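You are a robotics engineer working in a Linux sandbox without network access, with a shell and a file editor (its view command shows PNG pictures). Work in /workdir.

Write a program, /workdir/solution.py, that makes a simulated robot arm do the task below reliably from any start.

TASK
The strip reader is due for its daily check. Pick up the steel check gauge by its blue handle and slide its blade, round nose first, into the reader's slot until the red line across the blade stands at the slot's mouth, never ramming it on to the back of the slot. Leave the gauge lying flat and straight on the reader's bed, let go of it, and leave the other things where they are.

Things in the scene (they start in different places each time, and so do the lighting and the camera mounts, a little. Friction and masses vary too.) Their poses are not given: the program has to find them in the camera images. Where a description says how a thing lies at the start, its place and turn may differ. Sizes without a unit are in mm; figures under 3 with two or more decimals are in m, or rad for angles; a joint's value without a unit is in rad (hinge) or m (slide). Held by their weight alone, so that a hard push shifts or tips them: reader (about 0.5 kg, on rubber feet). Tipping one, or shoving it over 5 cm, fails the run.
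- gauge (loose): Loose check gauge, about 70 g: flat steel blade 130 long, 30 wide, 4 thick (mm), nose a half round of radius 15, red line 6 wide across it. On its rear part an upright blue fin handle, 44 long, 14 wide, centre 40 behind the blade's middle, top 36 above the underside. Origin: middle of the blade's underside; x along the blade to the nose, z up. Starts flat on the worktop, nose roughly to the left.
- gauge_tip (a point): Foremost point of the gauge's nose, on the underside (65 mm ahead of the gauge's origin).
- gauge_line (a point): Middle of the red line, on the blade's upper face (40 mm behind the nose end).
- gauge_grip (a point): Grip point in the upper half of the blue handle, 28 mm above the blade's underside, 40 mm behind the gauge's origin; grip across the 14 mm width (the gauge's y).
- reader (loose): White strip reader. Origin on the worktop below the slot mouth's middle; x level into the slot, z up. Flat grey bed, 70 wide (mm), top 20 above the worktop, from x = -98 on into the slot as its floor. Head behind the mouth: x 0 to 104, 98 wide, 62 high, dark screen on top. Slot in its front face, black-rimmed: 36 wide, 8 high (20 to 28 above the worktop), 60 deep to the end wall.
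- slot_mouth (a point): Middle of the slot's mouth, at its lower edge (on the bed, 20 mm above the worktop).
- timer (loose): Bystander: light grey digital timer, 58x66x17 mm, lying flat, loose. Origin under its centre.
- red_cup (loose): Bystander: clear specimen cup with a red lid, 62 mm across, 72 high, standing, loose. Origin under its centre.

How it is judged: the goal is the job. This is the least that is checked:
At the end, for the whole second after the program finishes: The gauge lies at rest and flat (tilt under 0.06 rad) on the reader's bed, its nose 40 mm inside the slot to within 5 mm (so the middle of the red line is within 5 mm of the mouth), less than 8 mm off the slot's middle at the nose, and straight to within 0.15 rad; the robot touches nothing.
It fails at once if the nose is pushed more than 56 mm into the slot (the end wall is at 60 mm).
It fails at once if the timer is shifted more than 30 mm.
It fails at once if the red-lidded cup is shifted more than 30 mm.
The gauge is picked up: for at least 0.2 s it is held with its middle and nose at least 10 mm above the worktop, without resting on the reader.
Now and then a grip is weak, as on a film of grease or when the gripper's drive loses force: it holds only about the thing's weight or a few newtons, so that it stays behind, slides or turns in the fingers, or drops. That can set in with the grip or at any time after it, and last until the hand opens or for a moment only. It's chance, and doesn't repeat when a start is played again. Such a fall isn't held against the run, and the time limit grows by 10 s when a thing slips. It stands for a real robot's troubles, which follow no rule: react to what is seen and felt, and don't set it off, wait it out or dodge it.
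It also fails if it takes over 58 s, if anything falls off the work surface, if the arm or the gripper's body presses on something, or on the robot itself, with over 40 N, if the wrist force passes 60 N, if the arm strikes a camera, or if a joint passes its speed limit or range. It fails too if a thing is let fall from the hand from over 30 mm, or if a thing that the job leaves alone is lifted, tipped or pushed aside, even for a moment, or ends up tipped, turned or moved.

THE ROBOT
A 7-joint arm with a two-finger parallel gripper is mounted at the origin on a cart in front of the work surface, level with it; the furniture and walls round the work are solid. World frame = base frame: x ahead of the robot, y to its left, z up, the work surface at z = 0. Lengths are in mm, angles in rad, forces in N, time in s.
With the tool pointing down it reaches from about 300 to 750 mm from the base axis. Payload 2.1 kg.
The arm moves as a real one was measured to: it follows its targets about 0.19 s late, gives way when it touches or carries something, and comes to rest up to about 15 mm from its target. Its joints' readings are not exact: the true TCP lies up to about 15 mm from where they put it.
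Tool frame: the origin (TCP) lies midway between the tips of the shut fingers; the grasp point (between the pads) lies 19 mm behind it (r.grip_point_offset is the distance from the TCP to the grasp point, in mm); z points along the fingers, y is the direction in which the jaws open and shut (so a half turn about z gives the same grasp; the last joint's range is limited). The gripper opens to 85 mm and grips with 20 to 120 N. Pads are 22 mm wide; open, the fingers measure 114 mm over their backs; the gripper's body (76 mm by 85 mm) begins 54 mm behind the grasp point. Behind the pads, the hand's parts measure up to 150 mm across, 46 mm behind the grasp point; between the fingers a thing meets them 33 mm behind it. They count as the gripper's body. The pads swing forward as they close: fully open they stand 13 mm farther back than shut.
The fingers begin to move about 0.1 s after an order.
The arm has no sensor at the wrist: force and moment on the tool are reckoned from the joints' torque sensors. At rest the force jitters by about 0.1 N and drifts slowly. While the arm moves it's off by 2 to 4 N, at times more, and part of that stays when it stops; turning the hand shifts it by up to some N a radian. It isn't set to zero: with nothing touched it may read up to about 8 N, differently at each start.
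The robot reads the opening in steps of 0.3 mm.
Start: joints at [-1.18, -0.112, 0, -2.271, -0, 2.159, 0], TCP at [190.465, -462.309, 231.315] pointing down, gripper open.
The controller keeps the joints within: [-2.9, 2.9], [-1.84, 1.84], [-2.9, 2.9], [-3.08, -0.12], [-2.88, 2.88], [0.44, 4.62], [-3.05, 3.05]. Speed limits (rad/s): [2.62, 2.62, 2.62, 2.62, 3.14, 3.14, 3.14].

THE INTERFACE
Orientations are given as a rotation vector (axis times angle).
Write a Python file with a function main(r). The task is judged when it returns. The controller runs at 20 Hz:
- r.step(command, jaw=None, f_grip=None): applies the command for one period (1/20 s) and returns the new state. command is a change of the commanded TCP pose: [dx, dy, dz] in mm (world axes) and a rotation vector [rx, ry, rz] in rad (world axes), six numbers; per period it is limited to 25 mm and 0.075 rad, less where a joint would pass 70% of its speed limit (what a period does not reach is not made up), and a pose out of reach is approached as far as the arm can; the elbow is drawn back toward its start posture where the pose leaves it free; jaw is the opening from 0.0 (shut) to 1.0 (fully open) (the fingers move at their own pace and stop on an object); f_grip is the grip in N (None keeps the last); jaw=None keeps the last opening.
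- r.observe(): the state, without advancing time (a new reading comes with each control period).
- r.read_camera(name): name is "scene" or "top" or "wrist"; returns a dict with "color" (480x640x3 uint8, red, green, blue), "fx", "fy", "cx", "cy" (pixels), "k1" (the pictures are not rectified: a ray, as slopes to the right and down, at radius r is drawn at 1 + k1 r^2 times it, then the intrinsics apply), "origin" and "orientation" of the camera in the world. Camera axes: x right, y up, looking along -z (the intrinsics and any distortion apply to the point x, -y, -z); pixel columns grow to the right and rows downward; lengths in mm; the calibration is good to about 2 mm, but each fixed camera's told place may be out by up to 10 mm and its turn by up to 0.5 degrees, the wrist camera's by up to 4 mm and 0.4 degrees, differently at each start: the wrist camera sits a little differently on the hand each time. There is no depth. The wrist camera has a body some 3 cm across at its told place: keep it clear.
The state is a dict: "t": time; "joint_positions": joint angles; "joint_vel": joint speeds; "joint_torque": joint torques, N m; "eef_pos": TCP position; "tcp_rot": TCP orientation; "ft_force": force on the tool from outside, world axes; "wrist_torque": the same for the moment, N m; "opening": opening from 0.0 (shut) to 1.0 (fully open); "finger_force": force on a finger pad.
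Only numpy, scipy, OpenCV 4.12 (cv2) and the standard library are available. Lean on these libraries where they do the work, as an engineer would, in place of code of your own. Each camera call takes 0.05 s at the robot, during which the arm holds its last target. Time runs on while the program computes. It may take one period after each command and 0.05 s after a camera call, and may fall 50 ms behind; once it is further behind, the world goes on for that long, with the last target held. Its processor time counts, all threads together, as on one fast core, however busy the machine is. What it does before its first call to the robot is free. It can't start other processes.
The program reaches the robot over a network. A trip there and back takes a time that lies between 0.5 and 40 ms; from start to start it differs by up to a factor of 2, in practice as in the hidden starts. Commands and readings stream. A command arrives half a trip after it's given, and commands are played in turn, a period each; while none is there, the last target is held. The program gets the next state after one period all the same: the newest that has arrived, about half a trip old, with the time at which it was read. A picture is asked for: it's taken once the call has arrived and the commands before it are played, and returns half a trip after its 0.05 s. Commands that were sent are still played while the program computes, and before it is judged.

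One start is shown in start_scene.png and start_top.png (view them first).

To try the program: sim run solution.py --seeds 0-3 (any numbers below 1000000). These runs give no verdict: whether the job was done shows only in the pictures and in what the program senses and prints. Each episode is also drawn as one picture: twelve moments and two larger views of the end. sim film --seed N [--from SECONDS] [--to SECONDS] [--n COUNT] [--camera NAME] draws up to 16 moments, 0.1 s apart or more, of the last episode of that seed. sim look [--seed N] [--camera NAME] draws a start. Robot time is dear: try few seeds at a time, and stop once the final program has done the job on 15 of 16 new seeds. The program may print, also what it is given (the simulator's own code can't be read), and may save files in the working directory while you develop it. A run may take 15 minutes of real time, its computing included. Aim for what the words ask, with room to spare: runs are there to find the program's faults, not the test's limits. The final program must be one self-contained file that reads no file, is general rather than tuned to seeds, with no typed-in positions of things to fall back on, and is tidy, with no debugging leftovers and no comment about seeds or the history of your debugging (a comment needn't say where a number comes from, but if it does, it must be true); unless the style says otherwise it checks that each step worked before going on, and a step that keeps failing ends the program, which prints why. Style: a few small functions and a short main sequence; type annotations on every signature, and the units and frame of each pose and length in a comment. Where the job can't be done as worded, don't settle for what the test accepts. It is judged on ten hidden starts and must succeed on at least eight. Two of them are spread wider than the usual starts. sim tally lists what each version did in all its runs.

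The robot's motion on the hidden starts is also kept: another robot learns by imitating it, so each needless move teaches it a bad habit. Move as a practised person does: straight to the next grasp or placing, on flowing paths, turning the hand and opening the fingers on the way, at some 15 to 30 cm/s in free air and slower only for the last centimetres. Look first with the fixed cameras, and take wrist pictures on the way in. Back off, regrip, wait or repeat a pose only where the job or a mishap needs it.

View /workdir/start_scene.png

View /workdir/start_top.png

```bash
cd /workdir; ls -la; sim --help; nproc; python3 -c "import cv2,scipy,numpy;print(cv2.__version__,scipy.__version__,numpy.__version__)"
```

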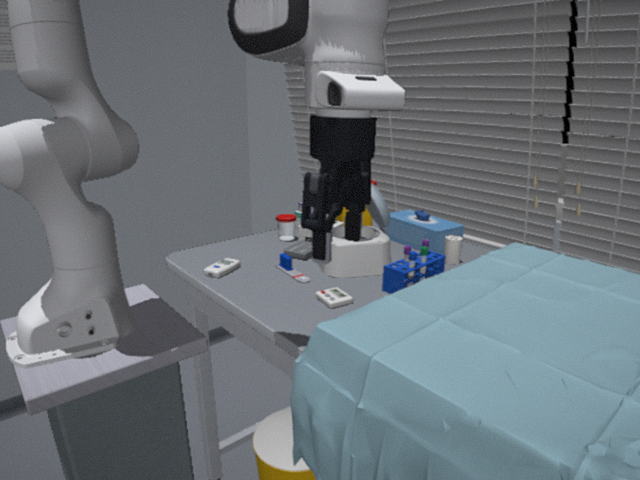

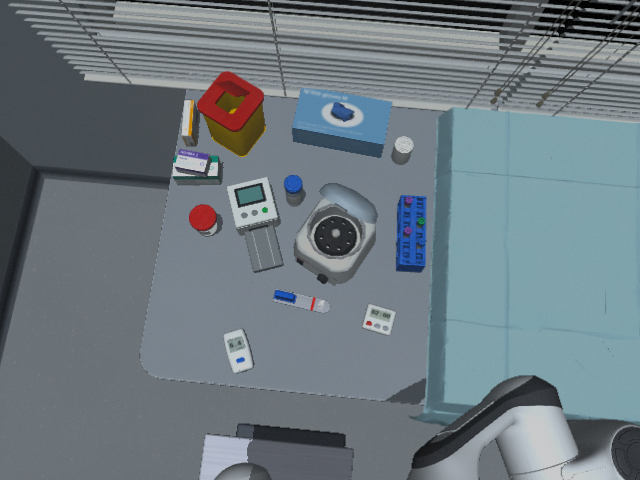

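```text
total 928
drwxr-xr-x  3 agent agent   4096 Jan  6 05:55 .
drwxr-xr-x 23 root  root    4096 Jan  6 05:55 ..
drwxr-xr-x  2 agent agent   4096 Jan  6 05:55 pics
-rw-r--r--  1 agent agent 505682 Jan  1  1970 start_scene.png
-rw-r--r--  1 agent agent 426392 Jan  1  1970 start_top.png
usage: sim [-h] {run,look,film,tally} ...

positional arguments:
  {run,look,film,tally}

options:
  -h, --help            show this help message and exit
4
4.12.0 1.16.1 2.3.5
```

```bash
cd /workdir; for c in run look film tally; do sim $c --help; done; ls pics; for s in 0 1 2 3 4 5 6 7; do sim look --seed $s --camera top; done
```

```text
usage: sim run [-h] [--seeds SEEDS] [--film] program

positional arguments:
  program

options:
  -h, --help     show this help message and exit
  --seeds SEEDS
  --film
usage: sim look [-h] [--seed SEED] [--camera CAMERA]

options:
  -h, --help       show this help message and exit
  --seed SEED
  --camera CAMERA
usage: sim film [-h] [--seed SEED] [--from START] [--to STOP] [--n N]
                [--camera CAMERA]

options:
  -h, --help       show this help message and exit
  --seed SEED
  --from START
  --to STOP
  --n N
  --camera CAMERA
usage: sim tally [-h] [program]

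positional arguments:
  program

options:
  -h, --help  show this help message and exit
picture: /workdir/pics/look_1.png
picture: /workdir/pics/look_2.png
picture: /workdir/pics/look_3.png
picture: /workdir/pics/look_4.png
picture: /workdir/pics/look_5.png
picture: /workdir/pics/look_6.png
picture: /workdir/pics/look_7.png
picture: /workdir/pics/look_8.png
```

```bash
cd /workdir; python3 -c "
import cv2,numpy as np
I=[cv2.imread(f'pics/look_{i}.png') for i in range(1,9)]
print(I[0].shape)
I=[cv2.resize(i[40:440,100:500],None,fx=1.25,fy=1.25) for i in I]
cv2.imwrite('m.png',np.vstack([np.hstack(I[:4]),np.hstack(I[4:])]))"
```

View /workdir/m.png

```text
(480, 640, 3)
```

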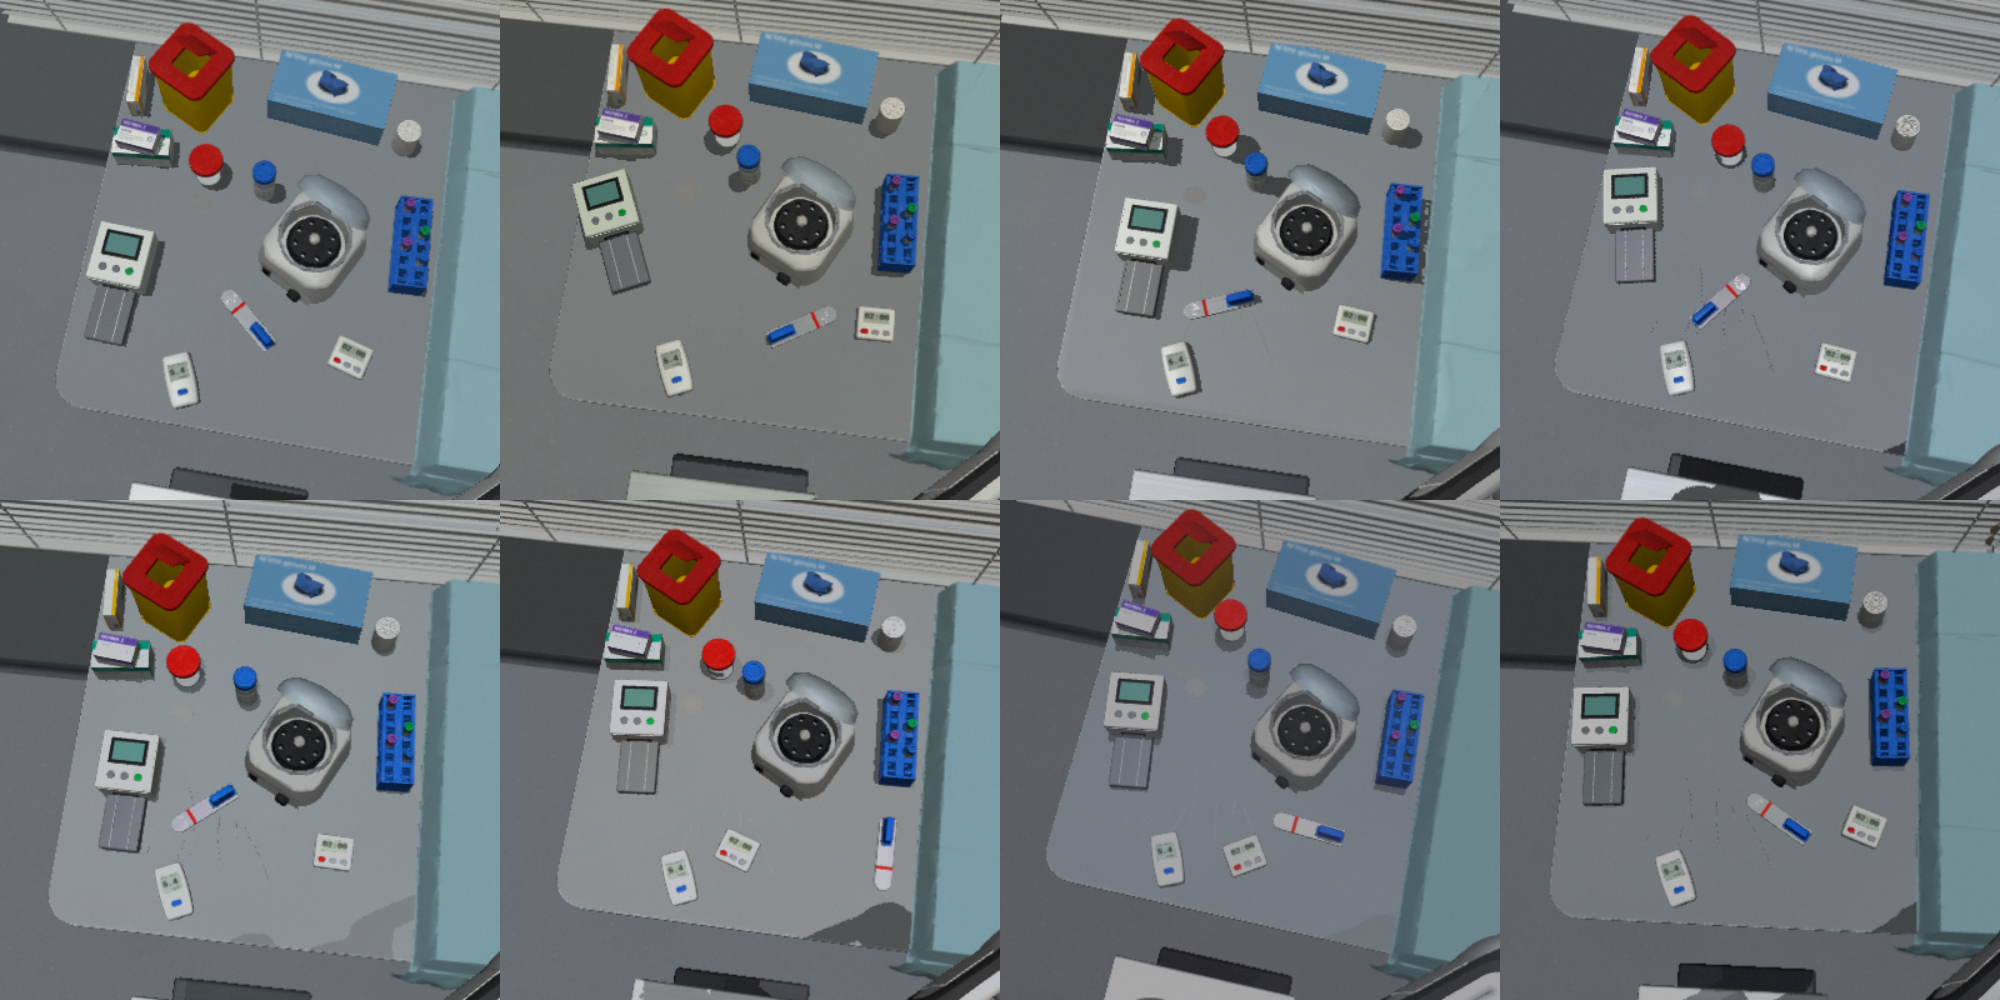

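```bash
cd /workdir; for s in $(seq 8 31); do sim look --seed $s --camera top >/dev/null; done;  python3 -c "
import cv2,numpy as np
I=[cv2.imread(f'pics/look_{i}.png') for i in range(9,33)]
I=[cv2.resize(i[60:420,110:470],(330,330)) for i in I]
cv2.imwrite('m.png',np.vstack([np.hstack(I[k:k+6]) for k in range(0,24,6)]))"
cat > p0.py <<'E'
import numpy as np, pickle
def main(r):
    s=r.observe(); print(s, r.grip_point_offset, [a for a in dir(r) if a[0]!='_'])
    d={}
    for n in ('top','scene','wrist'):
        c=r.read_camera(n); d[n]=c; print(n,{k:v for k,v in c.items() if k!='color'})
    pickle.dump((s,d),open('d0.pkl','wb'))
E
sim run p0.py --seeds 0
```

View /workdir/m.png

```text
seed 0: ran (1.47 s)
  peaks (forces smoothed over 0.04 s; joint_speed as a share of its limit): {'wrist_N': 0.06, 'joint_speed': 0.0}
  printed:
    {'t': 0.0, 'joint_positions': array([-1.18000620e+00, -1.12570031e-01,  3.85586871e-04, -2.26995240e+00,
           -9.11898648e-08,  2.15938774e+00,  1.16511975e-05]), 'joint_vel': array([-0.00180819, -0.00063127, -0.00158189, -0.00064812,  0.00071568,
            0.00232436,  0.00084745]), 'joint_torque': array([ -0.99835156, -27.72618832,  -1.0876714 ,  23.64577198,
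             0.4267142 ,   2.63214658,   0.05505279]), 'eef_pos': array([ 190.82977383, -462.71090544,  232.20123923]), 'tcp_rot': array([ 2.60983864e+00, -1.74674172e+00,  2.57895651e-03]), 'ft_force': array([ 1.45364384,  1.20681957, -1.9201814 ]), 'wrist_torque': array([ 0.18663699, -0.15920255,  0.04045863]), 'finger_force': 0.0, 'opening': 0.9996955503512881} 18.700000000000003 ['PlanningError', 'grip_point_offset', 'observe', 'read_camera', 'step']
    top {'fx': 598.8460764646195, 'fy': 598.8460764646195, 'cx': 313.3095011015035, 'cy': 244.39860432161325, 'k1': -0.02535481496827923, 'origin': array([ 222.81302487,  -58.66920678, 1318.34185107]), 'orientation': array([ 0.2233701 , -0.19150901, -1.40258893])}
    scene {'fx': 447.15414239473387, 'fy': 447.15414239473387, 'cx': 327.00441165821024, 'cy': 239.5319806197339, 'k1': -0.08628591680409478, 'origin': array([-145.86964604, -855.70142644,  403.75859162]), 'orientation': array([ 1.2104817 , -0.41726265, -0.63428549])}
    wrist {'fx': 412.2035473505298, 'fy': 412.2035473505298, 'cx': 321.6691576863143, 'cy': 228.34279156774127, 'k1': -0.0483528661848404, 'origin': array([ 153.09202321, -402.02317908,  374.86257921]), 'orientation': array([-0.27837487, -0.05456902,  0.38959571])}
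1 run
```

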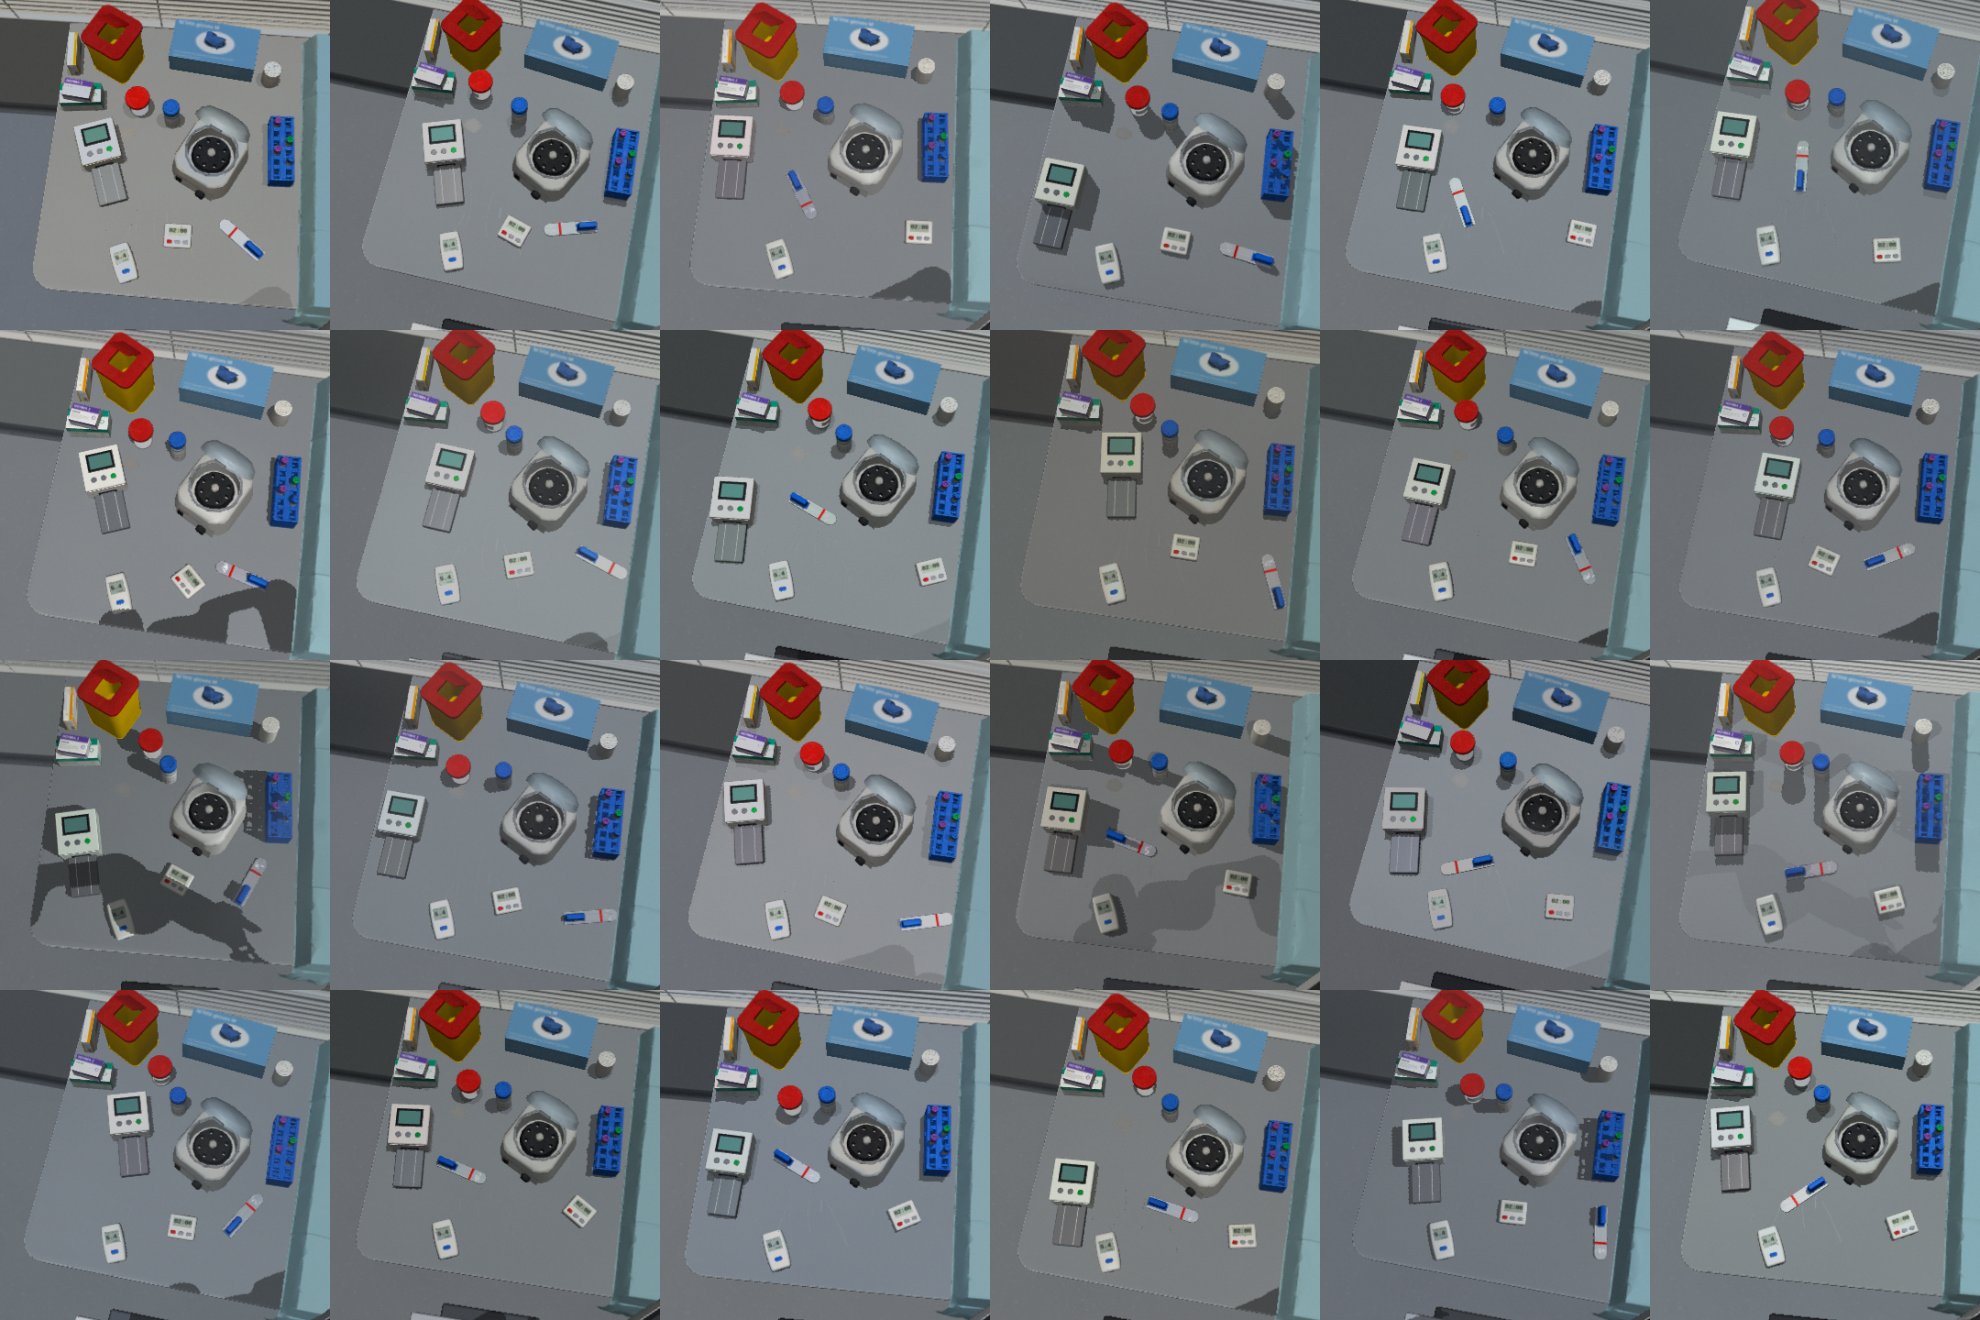

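```bash
cd /workdir; cat > a.py <<'E'
import pickle,numpy as np,cv2
from scipy.spatial.transform import Rotation as R
s,d=pickle.load(open('d0.pkl','rb'))
Rt=R.from_rotvec(s['tcp_rot']).as_matrix();print(Rt)
w=d['wrist'];print(Rt.T@(w['origin']-s['eef_pos']));print(Rt.T@R.from_rotvec(w['orientation']).as_matrix())
c=d['top'];Rc=R.from_rotvec(c['orientation']).as_matrix()
def proj(c,P):
    Rc=R.from_rotvec(c['orientation']).as_matrix()
    q=(P-c['origin'])@Rc;x=q[...,0]/-q[...,2];y=q[...,1]/q[...,2];f=1+c['k1']*(x*x+y*y)
    return np.stack([c['cx']+c['fx']*x*f,c['cy']+c['fy']*y*f],-1)
X,Y=np.meshgrid(np.arange(950,150,-1.),np.arange(450,-500,-1.),indexing='ij')
uv=proj(c,np.stack([X,Y,0*X],-1)).astype('f4')
im=cv2.remap(c['color'][...,::-1],uv[...,0],uv[...,1],cv2.INTER_CUBIC)
for x in range(200,950,100): cv2.line(im,(0,950-x),(950,950-x),(0,255,255),1);cv2.putText(im,str(x),(0,950-x),0,.4,(0,0,255))
for y in range(-400,450,100): cv2.line(im,(450-y,0),(450-y,800),(0,255,255),1);cv2.putText(im,str(y),(450-y,12),0,.4,(0,0,255))
o=np.zeros((960,1590,3),'u1');o[:800,:950]=im;o[:480,950:]=d['wrist']['color'][...,::-1];o[480:,950:]=d['scene']['color'][...,::-1]
cv2.imwrite('m.png',o)
E
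python3 a.py
```

View /workdir/m.png

```text
[[ 3.81261915e-01 -9.24466780e-01  7.24476782e-04]
 [-9.24464889e-01 -3.81262600e-01 -1.87041982e-03]
 [ 2.00535689e-03  4.33664919e-05 -9.99997988e-01]]
[ -70.20555236   11.75552317 -142.80190464]
[[-9.48955799e-04 -9.61093039e-01 -2.76223226e-01]
 [-9.99999333e-01  1.09407304e-03 -3.71260672e-04]
 [ 6.59024433e-04  2.76222690e-01 -9.61093435e-01]]
```

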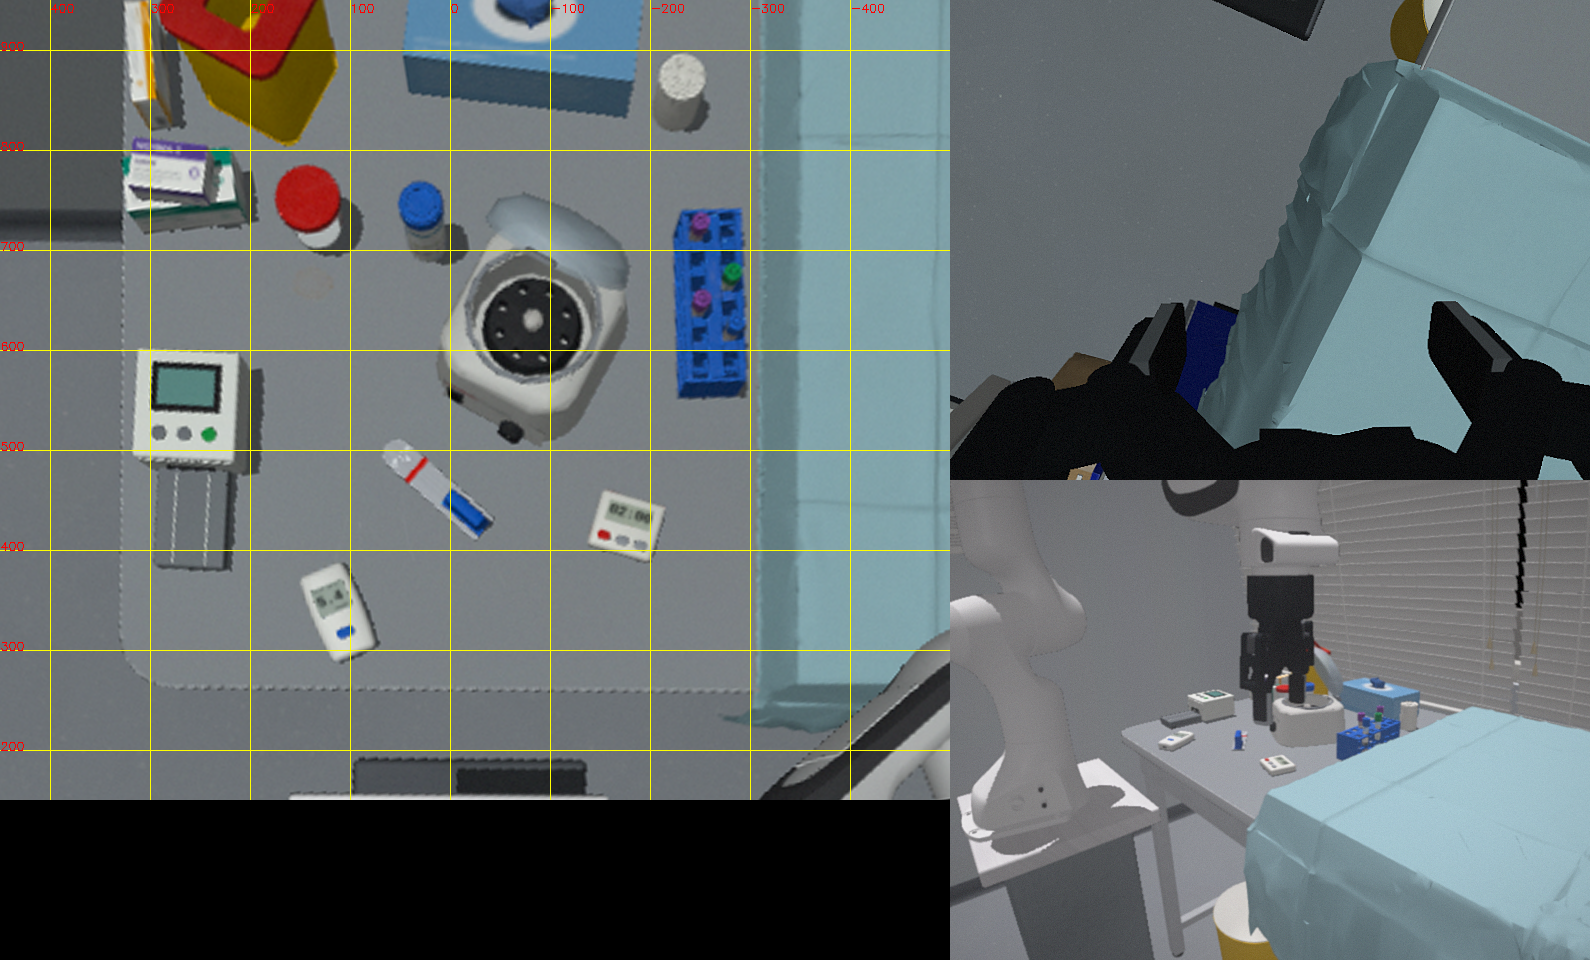

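```bash
cd /workdir; for s in $(seq 32 79); do sim look --seed $s --camera top >/dev/null; done
cat > a.py <<'E'
import pickle,numpy as np,cv2
from scipy.spatial.transform import Rotation as R
s,d=pickle.load(open('d0.pkl','rb'))
c=d['top']
def proj(c,P):
    Rc=R.from_rotvec(c['orientation']).as_matrix()
    q=(P-c['origin'])@Rc;x=q[...,0]/-q[...,2];y=q[...,1]/q[...,2];f=1+c['k1']*(x*x+y*y)
    return np.stack([c['cx']+c['fx']*x*f,c['cy']+c['fy']*y*f],-1)
X,Y=np.meshgrid(np.arange(620,460,-.25),np.arange(340,180,-.25),indexing='ij')
uv=proj(c,np.stack([X,Y,0*X+62],-1)).astype('f4')
X,Y=np.meshgrid(np.arange(600,440,-.25),np.arange(330,170,-.25),indexing='ij')
uv=proj(c,np.stack([X,Y,0*X+62],-1)).astype('f4')
im=cv2.remap(c['color'][...,::-1],uv[...,0],uv[...,1],cv2.INTER_CUBIC)
I=[cv2.imread(f'pics/look_{i}.png') for i in range(33,81)]
I=[cv2.resize(i[60:420,110:470],(250,250)) for i in I]
cv2.imwrite('m.png',np.vstack([np.hstack(I[k:k+8]) for k in range(0,48,8)]))
cv2.imwrite('m2.png',im)
E
python3 a.py
```

View /workdir/m.png

View /workdir/m2.png

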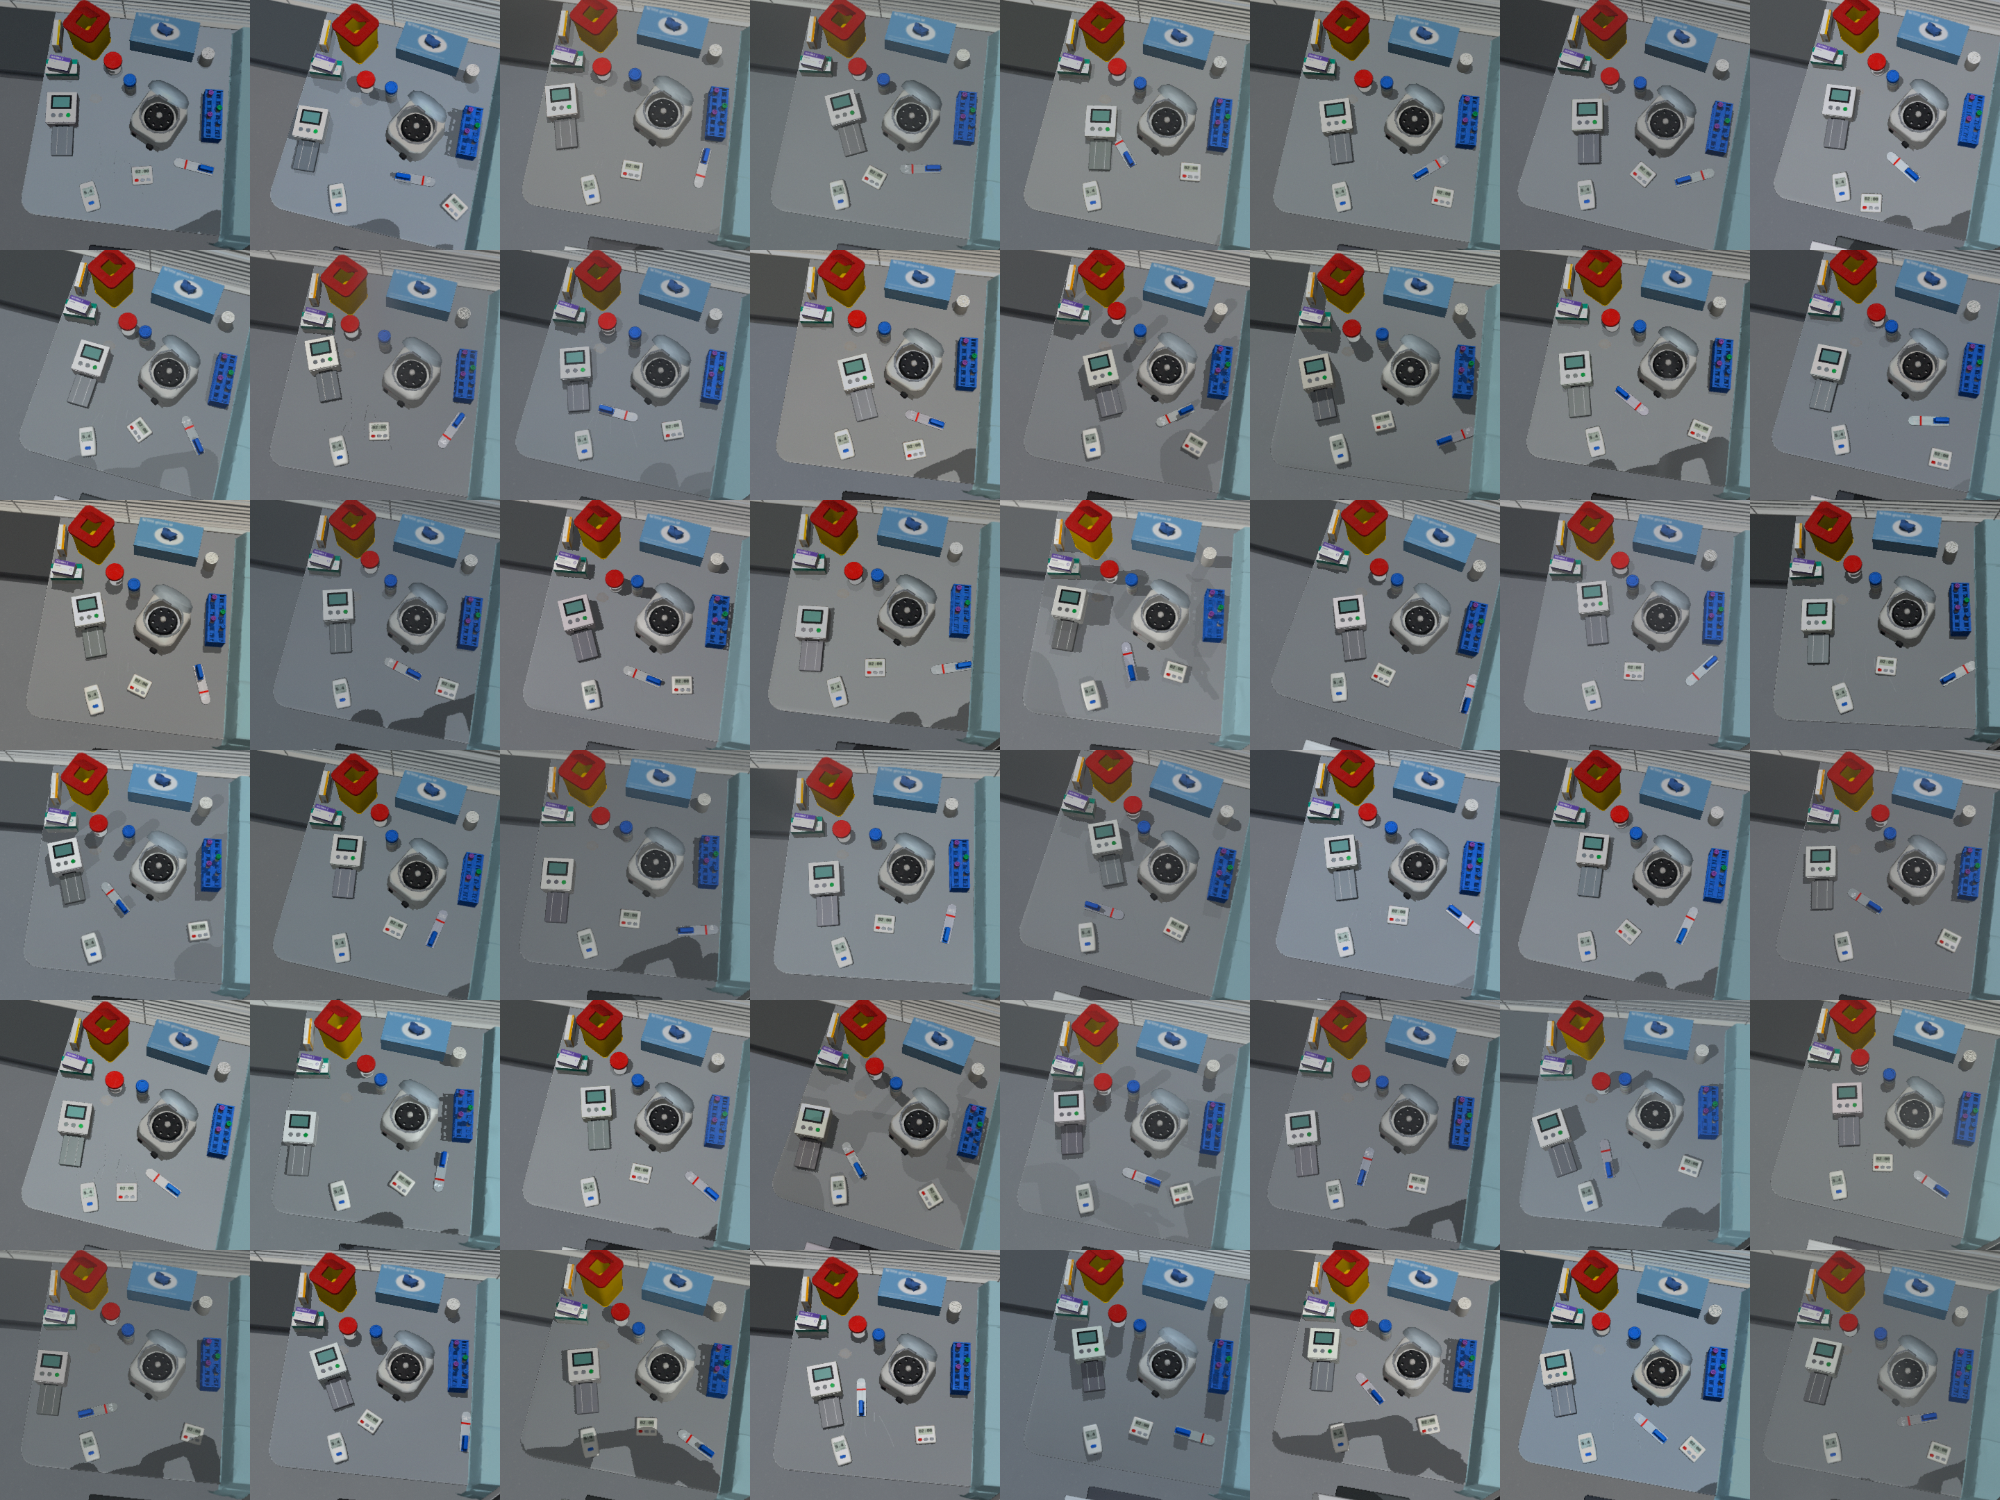

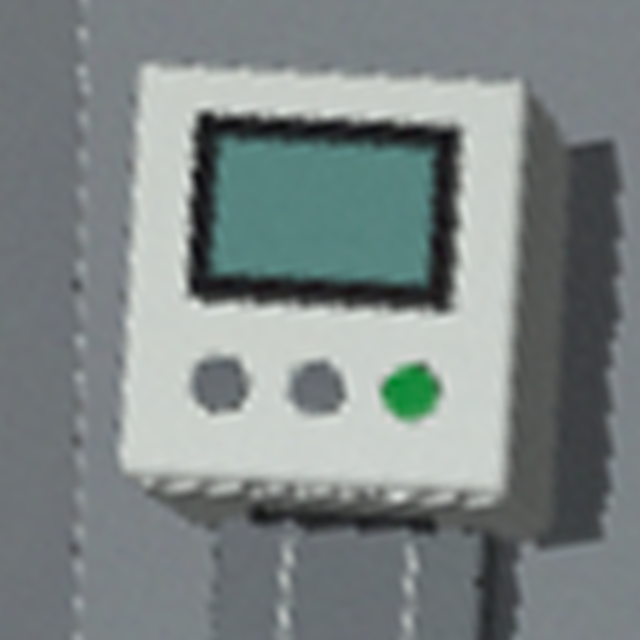

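```bash
cd /workdir; cat > vis0.py <<'E'
import numpy as np, cv2
from scipy.spatial.transform import Rotation as R
def project(c,P):
    Rc=R.from_rotvec(c['orientation']).as_matrix()
    q=(P-c['origin'])@Rc;x=q[...,0]/-q[...,2];y=q[...,1]/q[...,2];f=1+c['k1']*(x*x+y*y)
    return np.stack([c['cx']+c['fx']*x*f,c['cy']+c['fy']*y*f],-1)
def unproject(c,uv,z):
    d=(np.asarray(uv,float)-[c['cx'],c['cy']])/[c['fx'],c['fy']];p=d.copy()
    for _ in range(4): p=d/(1+c['k1']*(p**2).sum(-1,keepdims=True))
    ray=np.stack([p[...,0],-p[...,1],-np.ones_like(p[...,0])],-1)@R.from_rotvec(c['orientation']).as_matrix().T
    return c['origin']+ray*((z-c['origin'][2])/ray[...,2:])
def blobs(c,mask,z):
    n,lab,st,cen=cv2.connectedComponentsWithStats(mask.astype('u1'))
    return [unproject(c,cen[i],z) for i in range(1,n) if 4<=st[i,4]<=500]
def tint(img,k):
    f=img.astype('f4');o=np.maximum(f[...,(k+1)%3],f[...,(k+2)%3])
    return (f[...,k]-o)/(f[...,k]+20)
def samp(c,im,P):
    uv=project(c,P).astype('f4');return cv2.remap(im,uv[...,0],uv[...,1],cv2.INTER_LINEAR)
def search(c,im,anchors,pts,want):
    yaws=np.radians(np.arange(-180,180,3.));Rs=R.from_euler('z',yaws).as_matrix()
    P=np.einsum('aij,nj->ani',Rs,pts);w=want-want.mean(0);w=(w/np.linalg.norm(w)).ravel();res=[]
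    for a in anchors:
        if not(200<a[0]<800 and abs(a[1])<450):continue
        v=samp(c,im,P+[a[0],a[1],0]).reshape(len(yaws),len(pts),-1);v=(v-v.mean(1,keepdims=True)).reshape(len(yaws),-1)
        s=v@w/(np.linalg.norm(v,axis=1)+1e-6);k=s.argmax();res.append((s[k],a[:2],yaws[k]))
    res.sort(key=lambda t:-t[0]);return res
def find_gauge(c):
    red,blue=tint(c['color'],0),tint(c['color'],2)
    X,Y=[a.ravel() for a in np.meshgrid(np.arange(-100,30,2.),np.arange(-20,21,2.))]
    h=(abs(X+65)<22)&(abs(Y)<8);l=(abs(X)<3)&(abs(Y)<15)
    pts=np.c_[X,Y,np.where(X<-30,24,4)]
    res=search(c,np.dstack([red,blue]).clip(0,.4),blobs(c,red>.2,4),pts,np.c_[l,h]*1.)
    s,a,y=res[0];return a-25*np.array([np.cos(y),np.sin(y)]),y,s,res[1][0] if len(res)>1 else 0
def find_reader(c):
    X,Y=[a.ravel() for a in np.meshgrid(np.arange(4,102,2.),np.arange(-46,47,2.))]
    w=np.ones_like(X);w[(abs(X-66)<23)&(abs(Y)<33)]=.1;w[(abs(X-66)<18)&(abs(Y)<28)]=.55
    for y in(-24,0,24): w[np.hypot(X-23,Y-y)<7]=.5
    res=search(c,c['color'].astype('f4').mean(2),blobs(c,tint(c['color'],1)>.25,62),np.c_[X-23,Y+24,0*X+62],w[:,None])
    s,a,y=res[0];return a+R.from_euler('z',y).apply([-23,24,0])[:2],y,s,res[1][0] if len(res)>1 else 0
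E
cat > a.py <<'E'
import pickle,time
from vis0 import *
s,d=pickle.load(open('d0.pkl','rb'))
c=d['top']
for i in range(80):
    c['color']=cv2.imread(f'pics/look_{i+1}.png')[...,::-1]
    t=time.time();g=find_gauge(c);r=find_reader(c)
    print(i,g[0].round(),round(np.degrees(g[1])),np.round(g[2:],2),'|',r[0].round(),round(np.degrees(r[1])),np.round(r[2:],2),round(time.time()-t,3))
E
python3 a.py
```

```text
0 [463.  14.] 48 [0.85 0.34] | [480. 253.] -3 [0.94 0.29] 0.513
1 [466. -85.] -57 [0.83 0.31] | [574. 273.] 27 [0.9 0.3] 0.64
2 [480.  69.] 111 [0.81 0.34] | [534. 215.] 0 [0.94 0.25] 0.417
3 [489.  66.] -36 [0.81 0.36] | [591. 245.] 12 [0.94 0.28] 0.467
4 [468.  94.] 132 [0.79 0.41] | [470. 233.] 3 [0.93 0.3 ] 0.579
5 [ 440. -235.] -177 [0.83 0.3 ] | [572. 231.] 6 [0.93 0.28] 0.46
6 [464. -95.] 84 [0.83 0.37] | [582. 243.] 3 [0.93 0.25] 0.5
7 [474. -38.] 63 [0.82 0.36] | [545. 292.] 9 [0.89 0.33] 0.448
8 [ 432. -157.] 54 [0.83 0.39] | [558. 200.] 24 [0.95 0.28] 0.472
9 [ 457. -153.] 102 [0.82 0.33] | [563. 170.] 15 [0.94 0.26] 0.45
10 [501.  96.] -144 [0.86 0.35] | [558. 280.] 6 [0.94 0.3 ] 0.362
11 [ 401. -198.] 81 [0.81 0.36] | [444. 267.] -3 [0.96 0.3 ] 0.554
12 [484.  94.] 30 [0.87 0.37] | [540. 215.] 0 [0.95 0.28] 0.422
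13 [579.  86.] 6 [0.84 0.36] | [567. 257.] 0 [0.92 0.3 ] 0.588
14 [ 417. -161.] 75 [0.81 0.34] | [567. 193.] 21 [0.93 0.31] 0.582
15 [ 459. -231.] -111 [0.83 0.34] | [575. 173.] -6 [0.92 0.27] 0.524
16 [544.  77.] -111 [0.8  0.34] | [479. 262.] 6 [0.95 0.25] 0.532
17 [ 419. -261.] 21 [0.82 0.31] | [613. 141.] 9 [0.9 0.3] 0.475
18 [ 463. -202.] -147 [0.81 0.36] | [534. 196.] -3 [0.92 0.27] 0.468
19 [ 463. -152.] -60 [0.85 0.35] | [556. 148.] 0 [0.89 0.27] 0.464
20 [ 479. -176.] -21 [0.88 0.34] | [474. 240.] 15 [0.91 0.36] 0.389
21 [ 398. -210.] -75 [0.87 0.36] | [514. 277.] 0 [0.91 0.28] 0.41
22 [ 388. -226.] -72 [0.87 0.32] | [551. 240.] 15 [0.93 0.3 ] 0.456
23 [529. 103.] -102 [0.79 0.33] | [526. 270.] 3 [0.95 0.32] 0.418
24 [479.  80.] 111 [0.8  0.36] | [531. 241.] 9 [0.91 0.29] 0.444
25 [471.  43.] -72 [0.84 0.34] | [570. 267.] 9 [0.92 0.27] 0.401
26 [ 468. -160.] -33 [0.88 0.37] | [614. 143.] 15 [0.94 0.24] 0.428
27 [535. 127.] -105 [0.79 0.36] | [564. 263.] 6 [0.94 0.3 ] 0.434
28 [544. 117.] -111 [0.79 0.38] | [495. 276.] 0 [0.92 0.24] 0.534
29 [456. -13.] -99 [0.82 0.32] | [428. 228.] 3 [0.95 0.33] 0.433
30 [ 438. -252.] -174 [0.82 0.37] | [539. 195.] 12 [0.91 0.29] 0.504
31 [481.  64.] 132 [0.81 0.34] | [559. 251.] 15 [0.92 0.29] 0.411
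32 [ 484. -186.] 84 [0.81 0.36] | [547. 252.] 9 [0.95 0.29] 0.487
33 [ 429. -103.] -90 [0.83 0.37] | [497. 253.] 0 [0.95 0.28] 0.521
34 [ 483. -214.] 174 [0.85 0.31] | [572. 252.] 15 [0.93 0.24] 0.508
35 [ 466. -114.] 99 [0.83 0.32] | [568. 140.] 24 [0.94 0.25] 0.383
36 [504.  46.] 39 [0.86 0.31] | [522. 122.] 6 [0.94 0.26] 0.423
37 [ 474. -149.] -51 [0.85 0.33] | [535. 163.] 18 [0.93 0.31] 0.37
38 [ 451. -196.] -66 [0.85 0.36] | [537. 163.] 12 [0.94 0.2 ] 0.423
39 [462. -56.] 54 [0.84 0.43] | [583. 174.] 3 [0.94 0.31] 0.508
40 [ 426. -191.] 33 [0.82 0.35] | [561. 174.] -9 [0.93 0.24] 0.478
41 [ 443. -216.] 153 [0.87 0.35] | [569. 212.] 21 [0.94 0.27] 0.469
42 [456.  53.] -96 [0.82 0.36] | [537. 200.] 15 [0.93 0.23] 0.408
43 [ 464. -128.] 78 [0.82 0.31] | [525.  91.] 24 [0.94 0.33] 0.419
44 [ 477. -127.] 123 [0.83 0.35] | [535. 109.] 24 [0.93 0.28] 0.361
45 [ 426. -234.] -60 [0.84 0.33] | [507. 218.] 21 [0.95 0.29] 0.377
46 [501.  16.] -120 [0.8  0.34] | [521. 196.] 15 [0.96 0.32] 0.347
47 [ 462. -141.] 96 [0.81 0.36] | [540. 203.] -3 [0.92 0.29] 0.447
48 [ 432. -220.] -159 [0.83 0.4 ] | [556. 159.] 18 [0.9  0.27] 0.487
49 [456. -57.] 72 [0.82 0.38] | [571. 167.] 12 [0.94 0.25] 0.387
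50 [426. -29.] 75 [0.84 0.59] | [541. 190.] 24 [0.96 0.24] 0.405
51 [ 484. -210.] 108 [0.8 0.3] | [500. 241.] 6 [0.94 0.33] 0.389
52 [469.  20.] 21 [0.86 0.35] | [567. 239.] 0 [0.94 0.27] 0.349
53 [ 412. -275.] -9 [0.83 0.35] | [554. 124.] 15 [0.93 0.27] 0.344
54 [ 474. -213.] 141 [0.9  0.35] | [599. 155.] 15 [0.95 0.23] 0.374
55 [ 471. -238.] -51 [0.84 0.33] | [527. 229.] 9 [0.94 0.26] 0.425
56 [503.  74.] 45 [0.85 0.37] | [558. 233.] 21 [0.93 0.29] 0.474
57 [ 444. -170.] -18 [0.86 0.36] | [590. 150.] 3 [0.92 0.28] 0.454
58 [ 443. -207.] -78 [0.86 0.35] | [491. 255.] 6 [0.93 0.33] 0.513
59 [ 465. -206.] -6 [0.86 0.36] | [489. 195.] 12 [0.92 0.32] 0.401
60 [460.  99.] -99 [0.84 0.36] | [640. 118.] 18 [0.91 0.28] 0.532
61 [ 485. -253.] -120 [0.79 0.37] | [584. 158.] 15 [0.92 0.29] 0.567
62 [ 454. -169.] -18 [0.87 0.35] | [592. 163.] 3 [0.96 0.3 ] 0.493
63 [495.  71.] 66 [0.86 0.35] | [540. 219.] 9 [0.91 0.3 ] 0.465
64 [417. -96.] 60 [0.85 0.34] | [520. 207.] 3 [0.93 0.3 ] 0.552
65 [ 466. -179.] -180 [0.84 0.35] | [478. 279.] 6 [0.93 0.31] 0.457
66 [ 427. -220.] 57 [0.81 0.32] | [584. 143.] 12 [0.93 0.28] 0.476
67 [460. 102.] 39 [0.87 0.32] | [504. 248.] -3 [0.92 0.25] 0.498
68 [423. -27.] 78 [0.84 0.38] | [556. 226.] 12 [0.91 0.27] 0.45
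69 [446.  60.] -6 [0.86 0.35] | [479. 264.] 15 [0.91 0.26] 0.41
70 [467.  92.] 21 [0.86 0.38] | [481. 254.] 30 [0.93 0.28] 0.451
71 [ 424. -154.] 66 [0.88 0.32] | [597. 143.] 12 [0.93 0.26] 0.402
72 [454. 119.] -66 [0.8  0.35] | [512. 282.] 3 [0.95 0.32] 0.494
73 [ 448. -260.] 0 [0.83 0.37] | [548. 180.] 30 [0.92 0.26] 0.558
74 [ 400. -204.] 63 [0.81 0.34] | [536. 173.] 15 [0.93 0.31] 0.586
75 [506.  83.] 12 [0.88 0.34] | [485. 189.] 21 [0.92 0.25] 0.48
76 [ 422. -198.] -96 [0.82 0.36] | [610. 170.] 15 [0.91 0.32] 0.419
77 [538.  64.] 48 [0.85 0.35] | [599. 226.] 6 [0.94 0.31] 0.429
78 [426. -55.] 57 [0.85 0.45] | [514. 250.] 21 [0.91 0.3 ] 0.49
79 [ 460. -103.] 108 [0.81 0.34] | [559. 225.] -3 [0.94 0.25] 0.515
```

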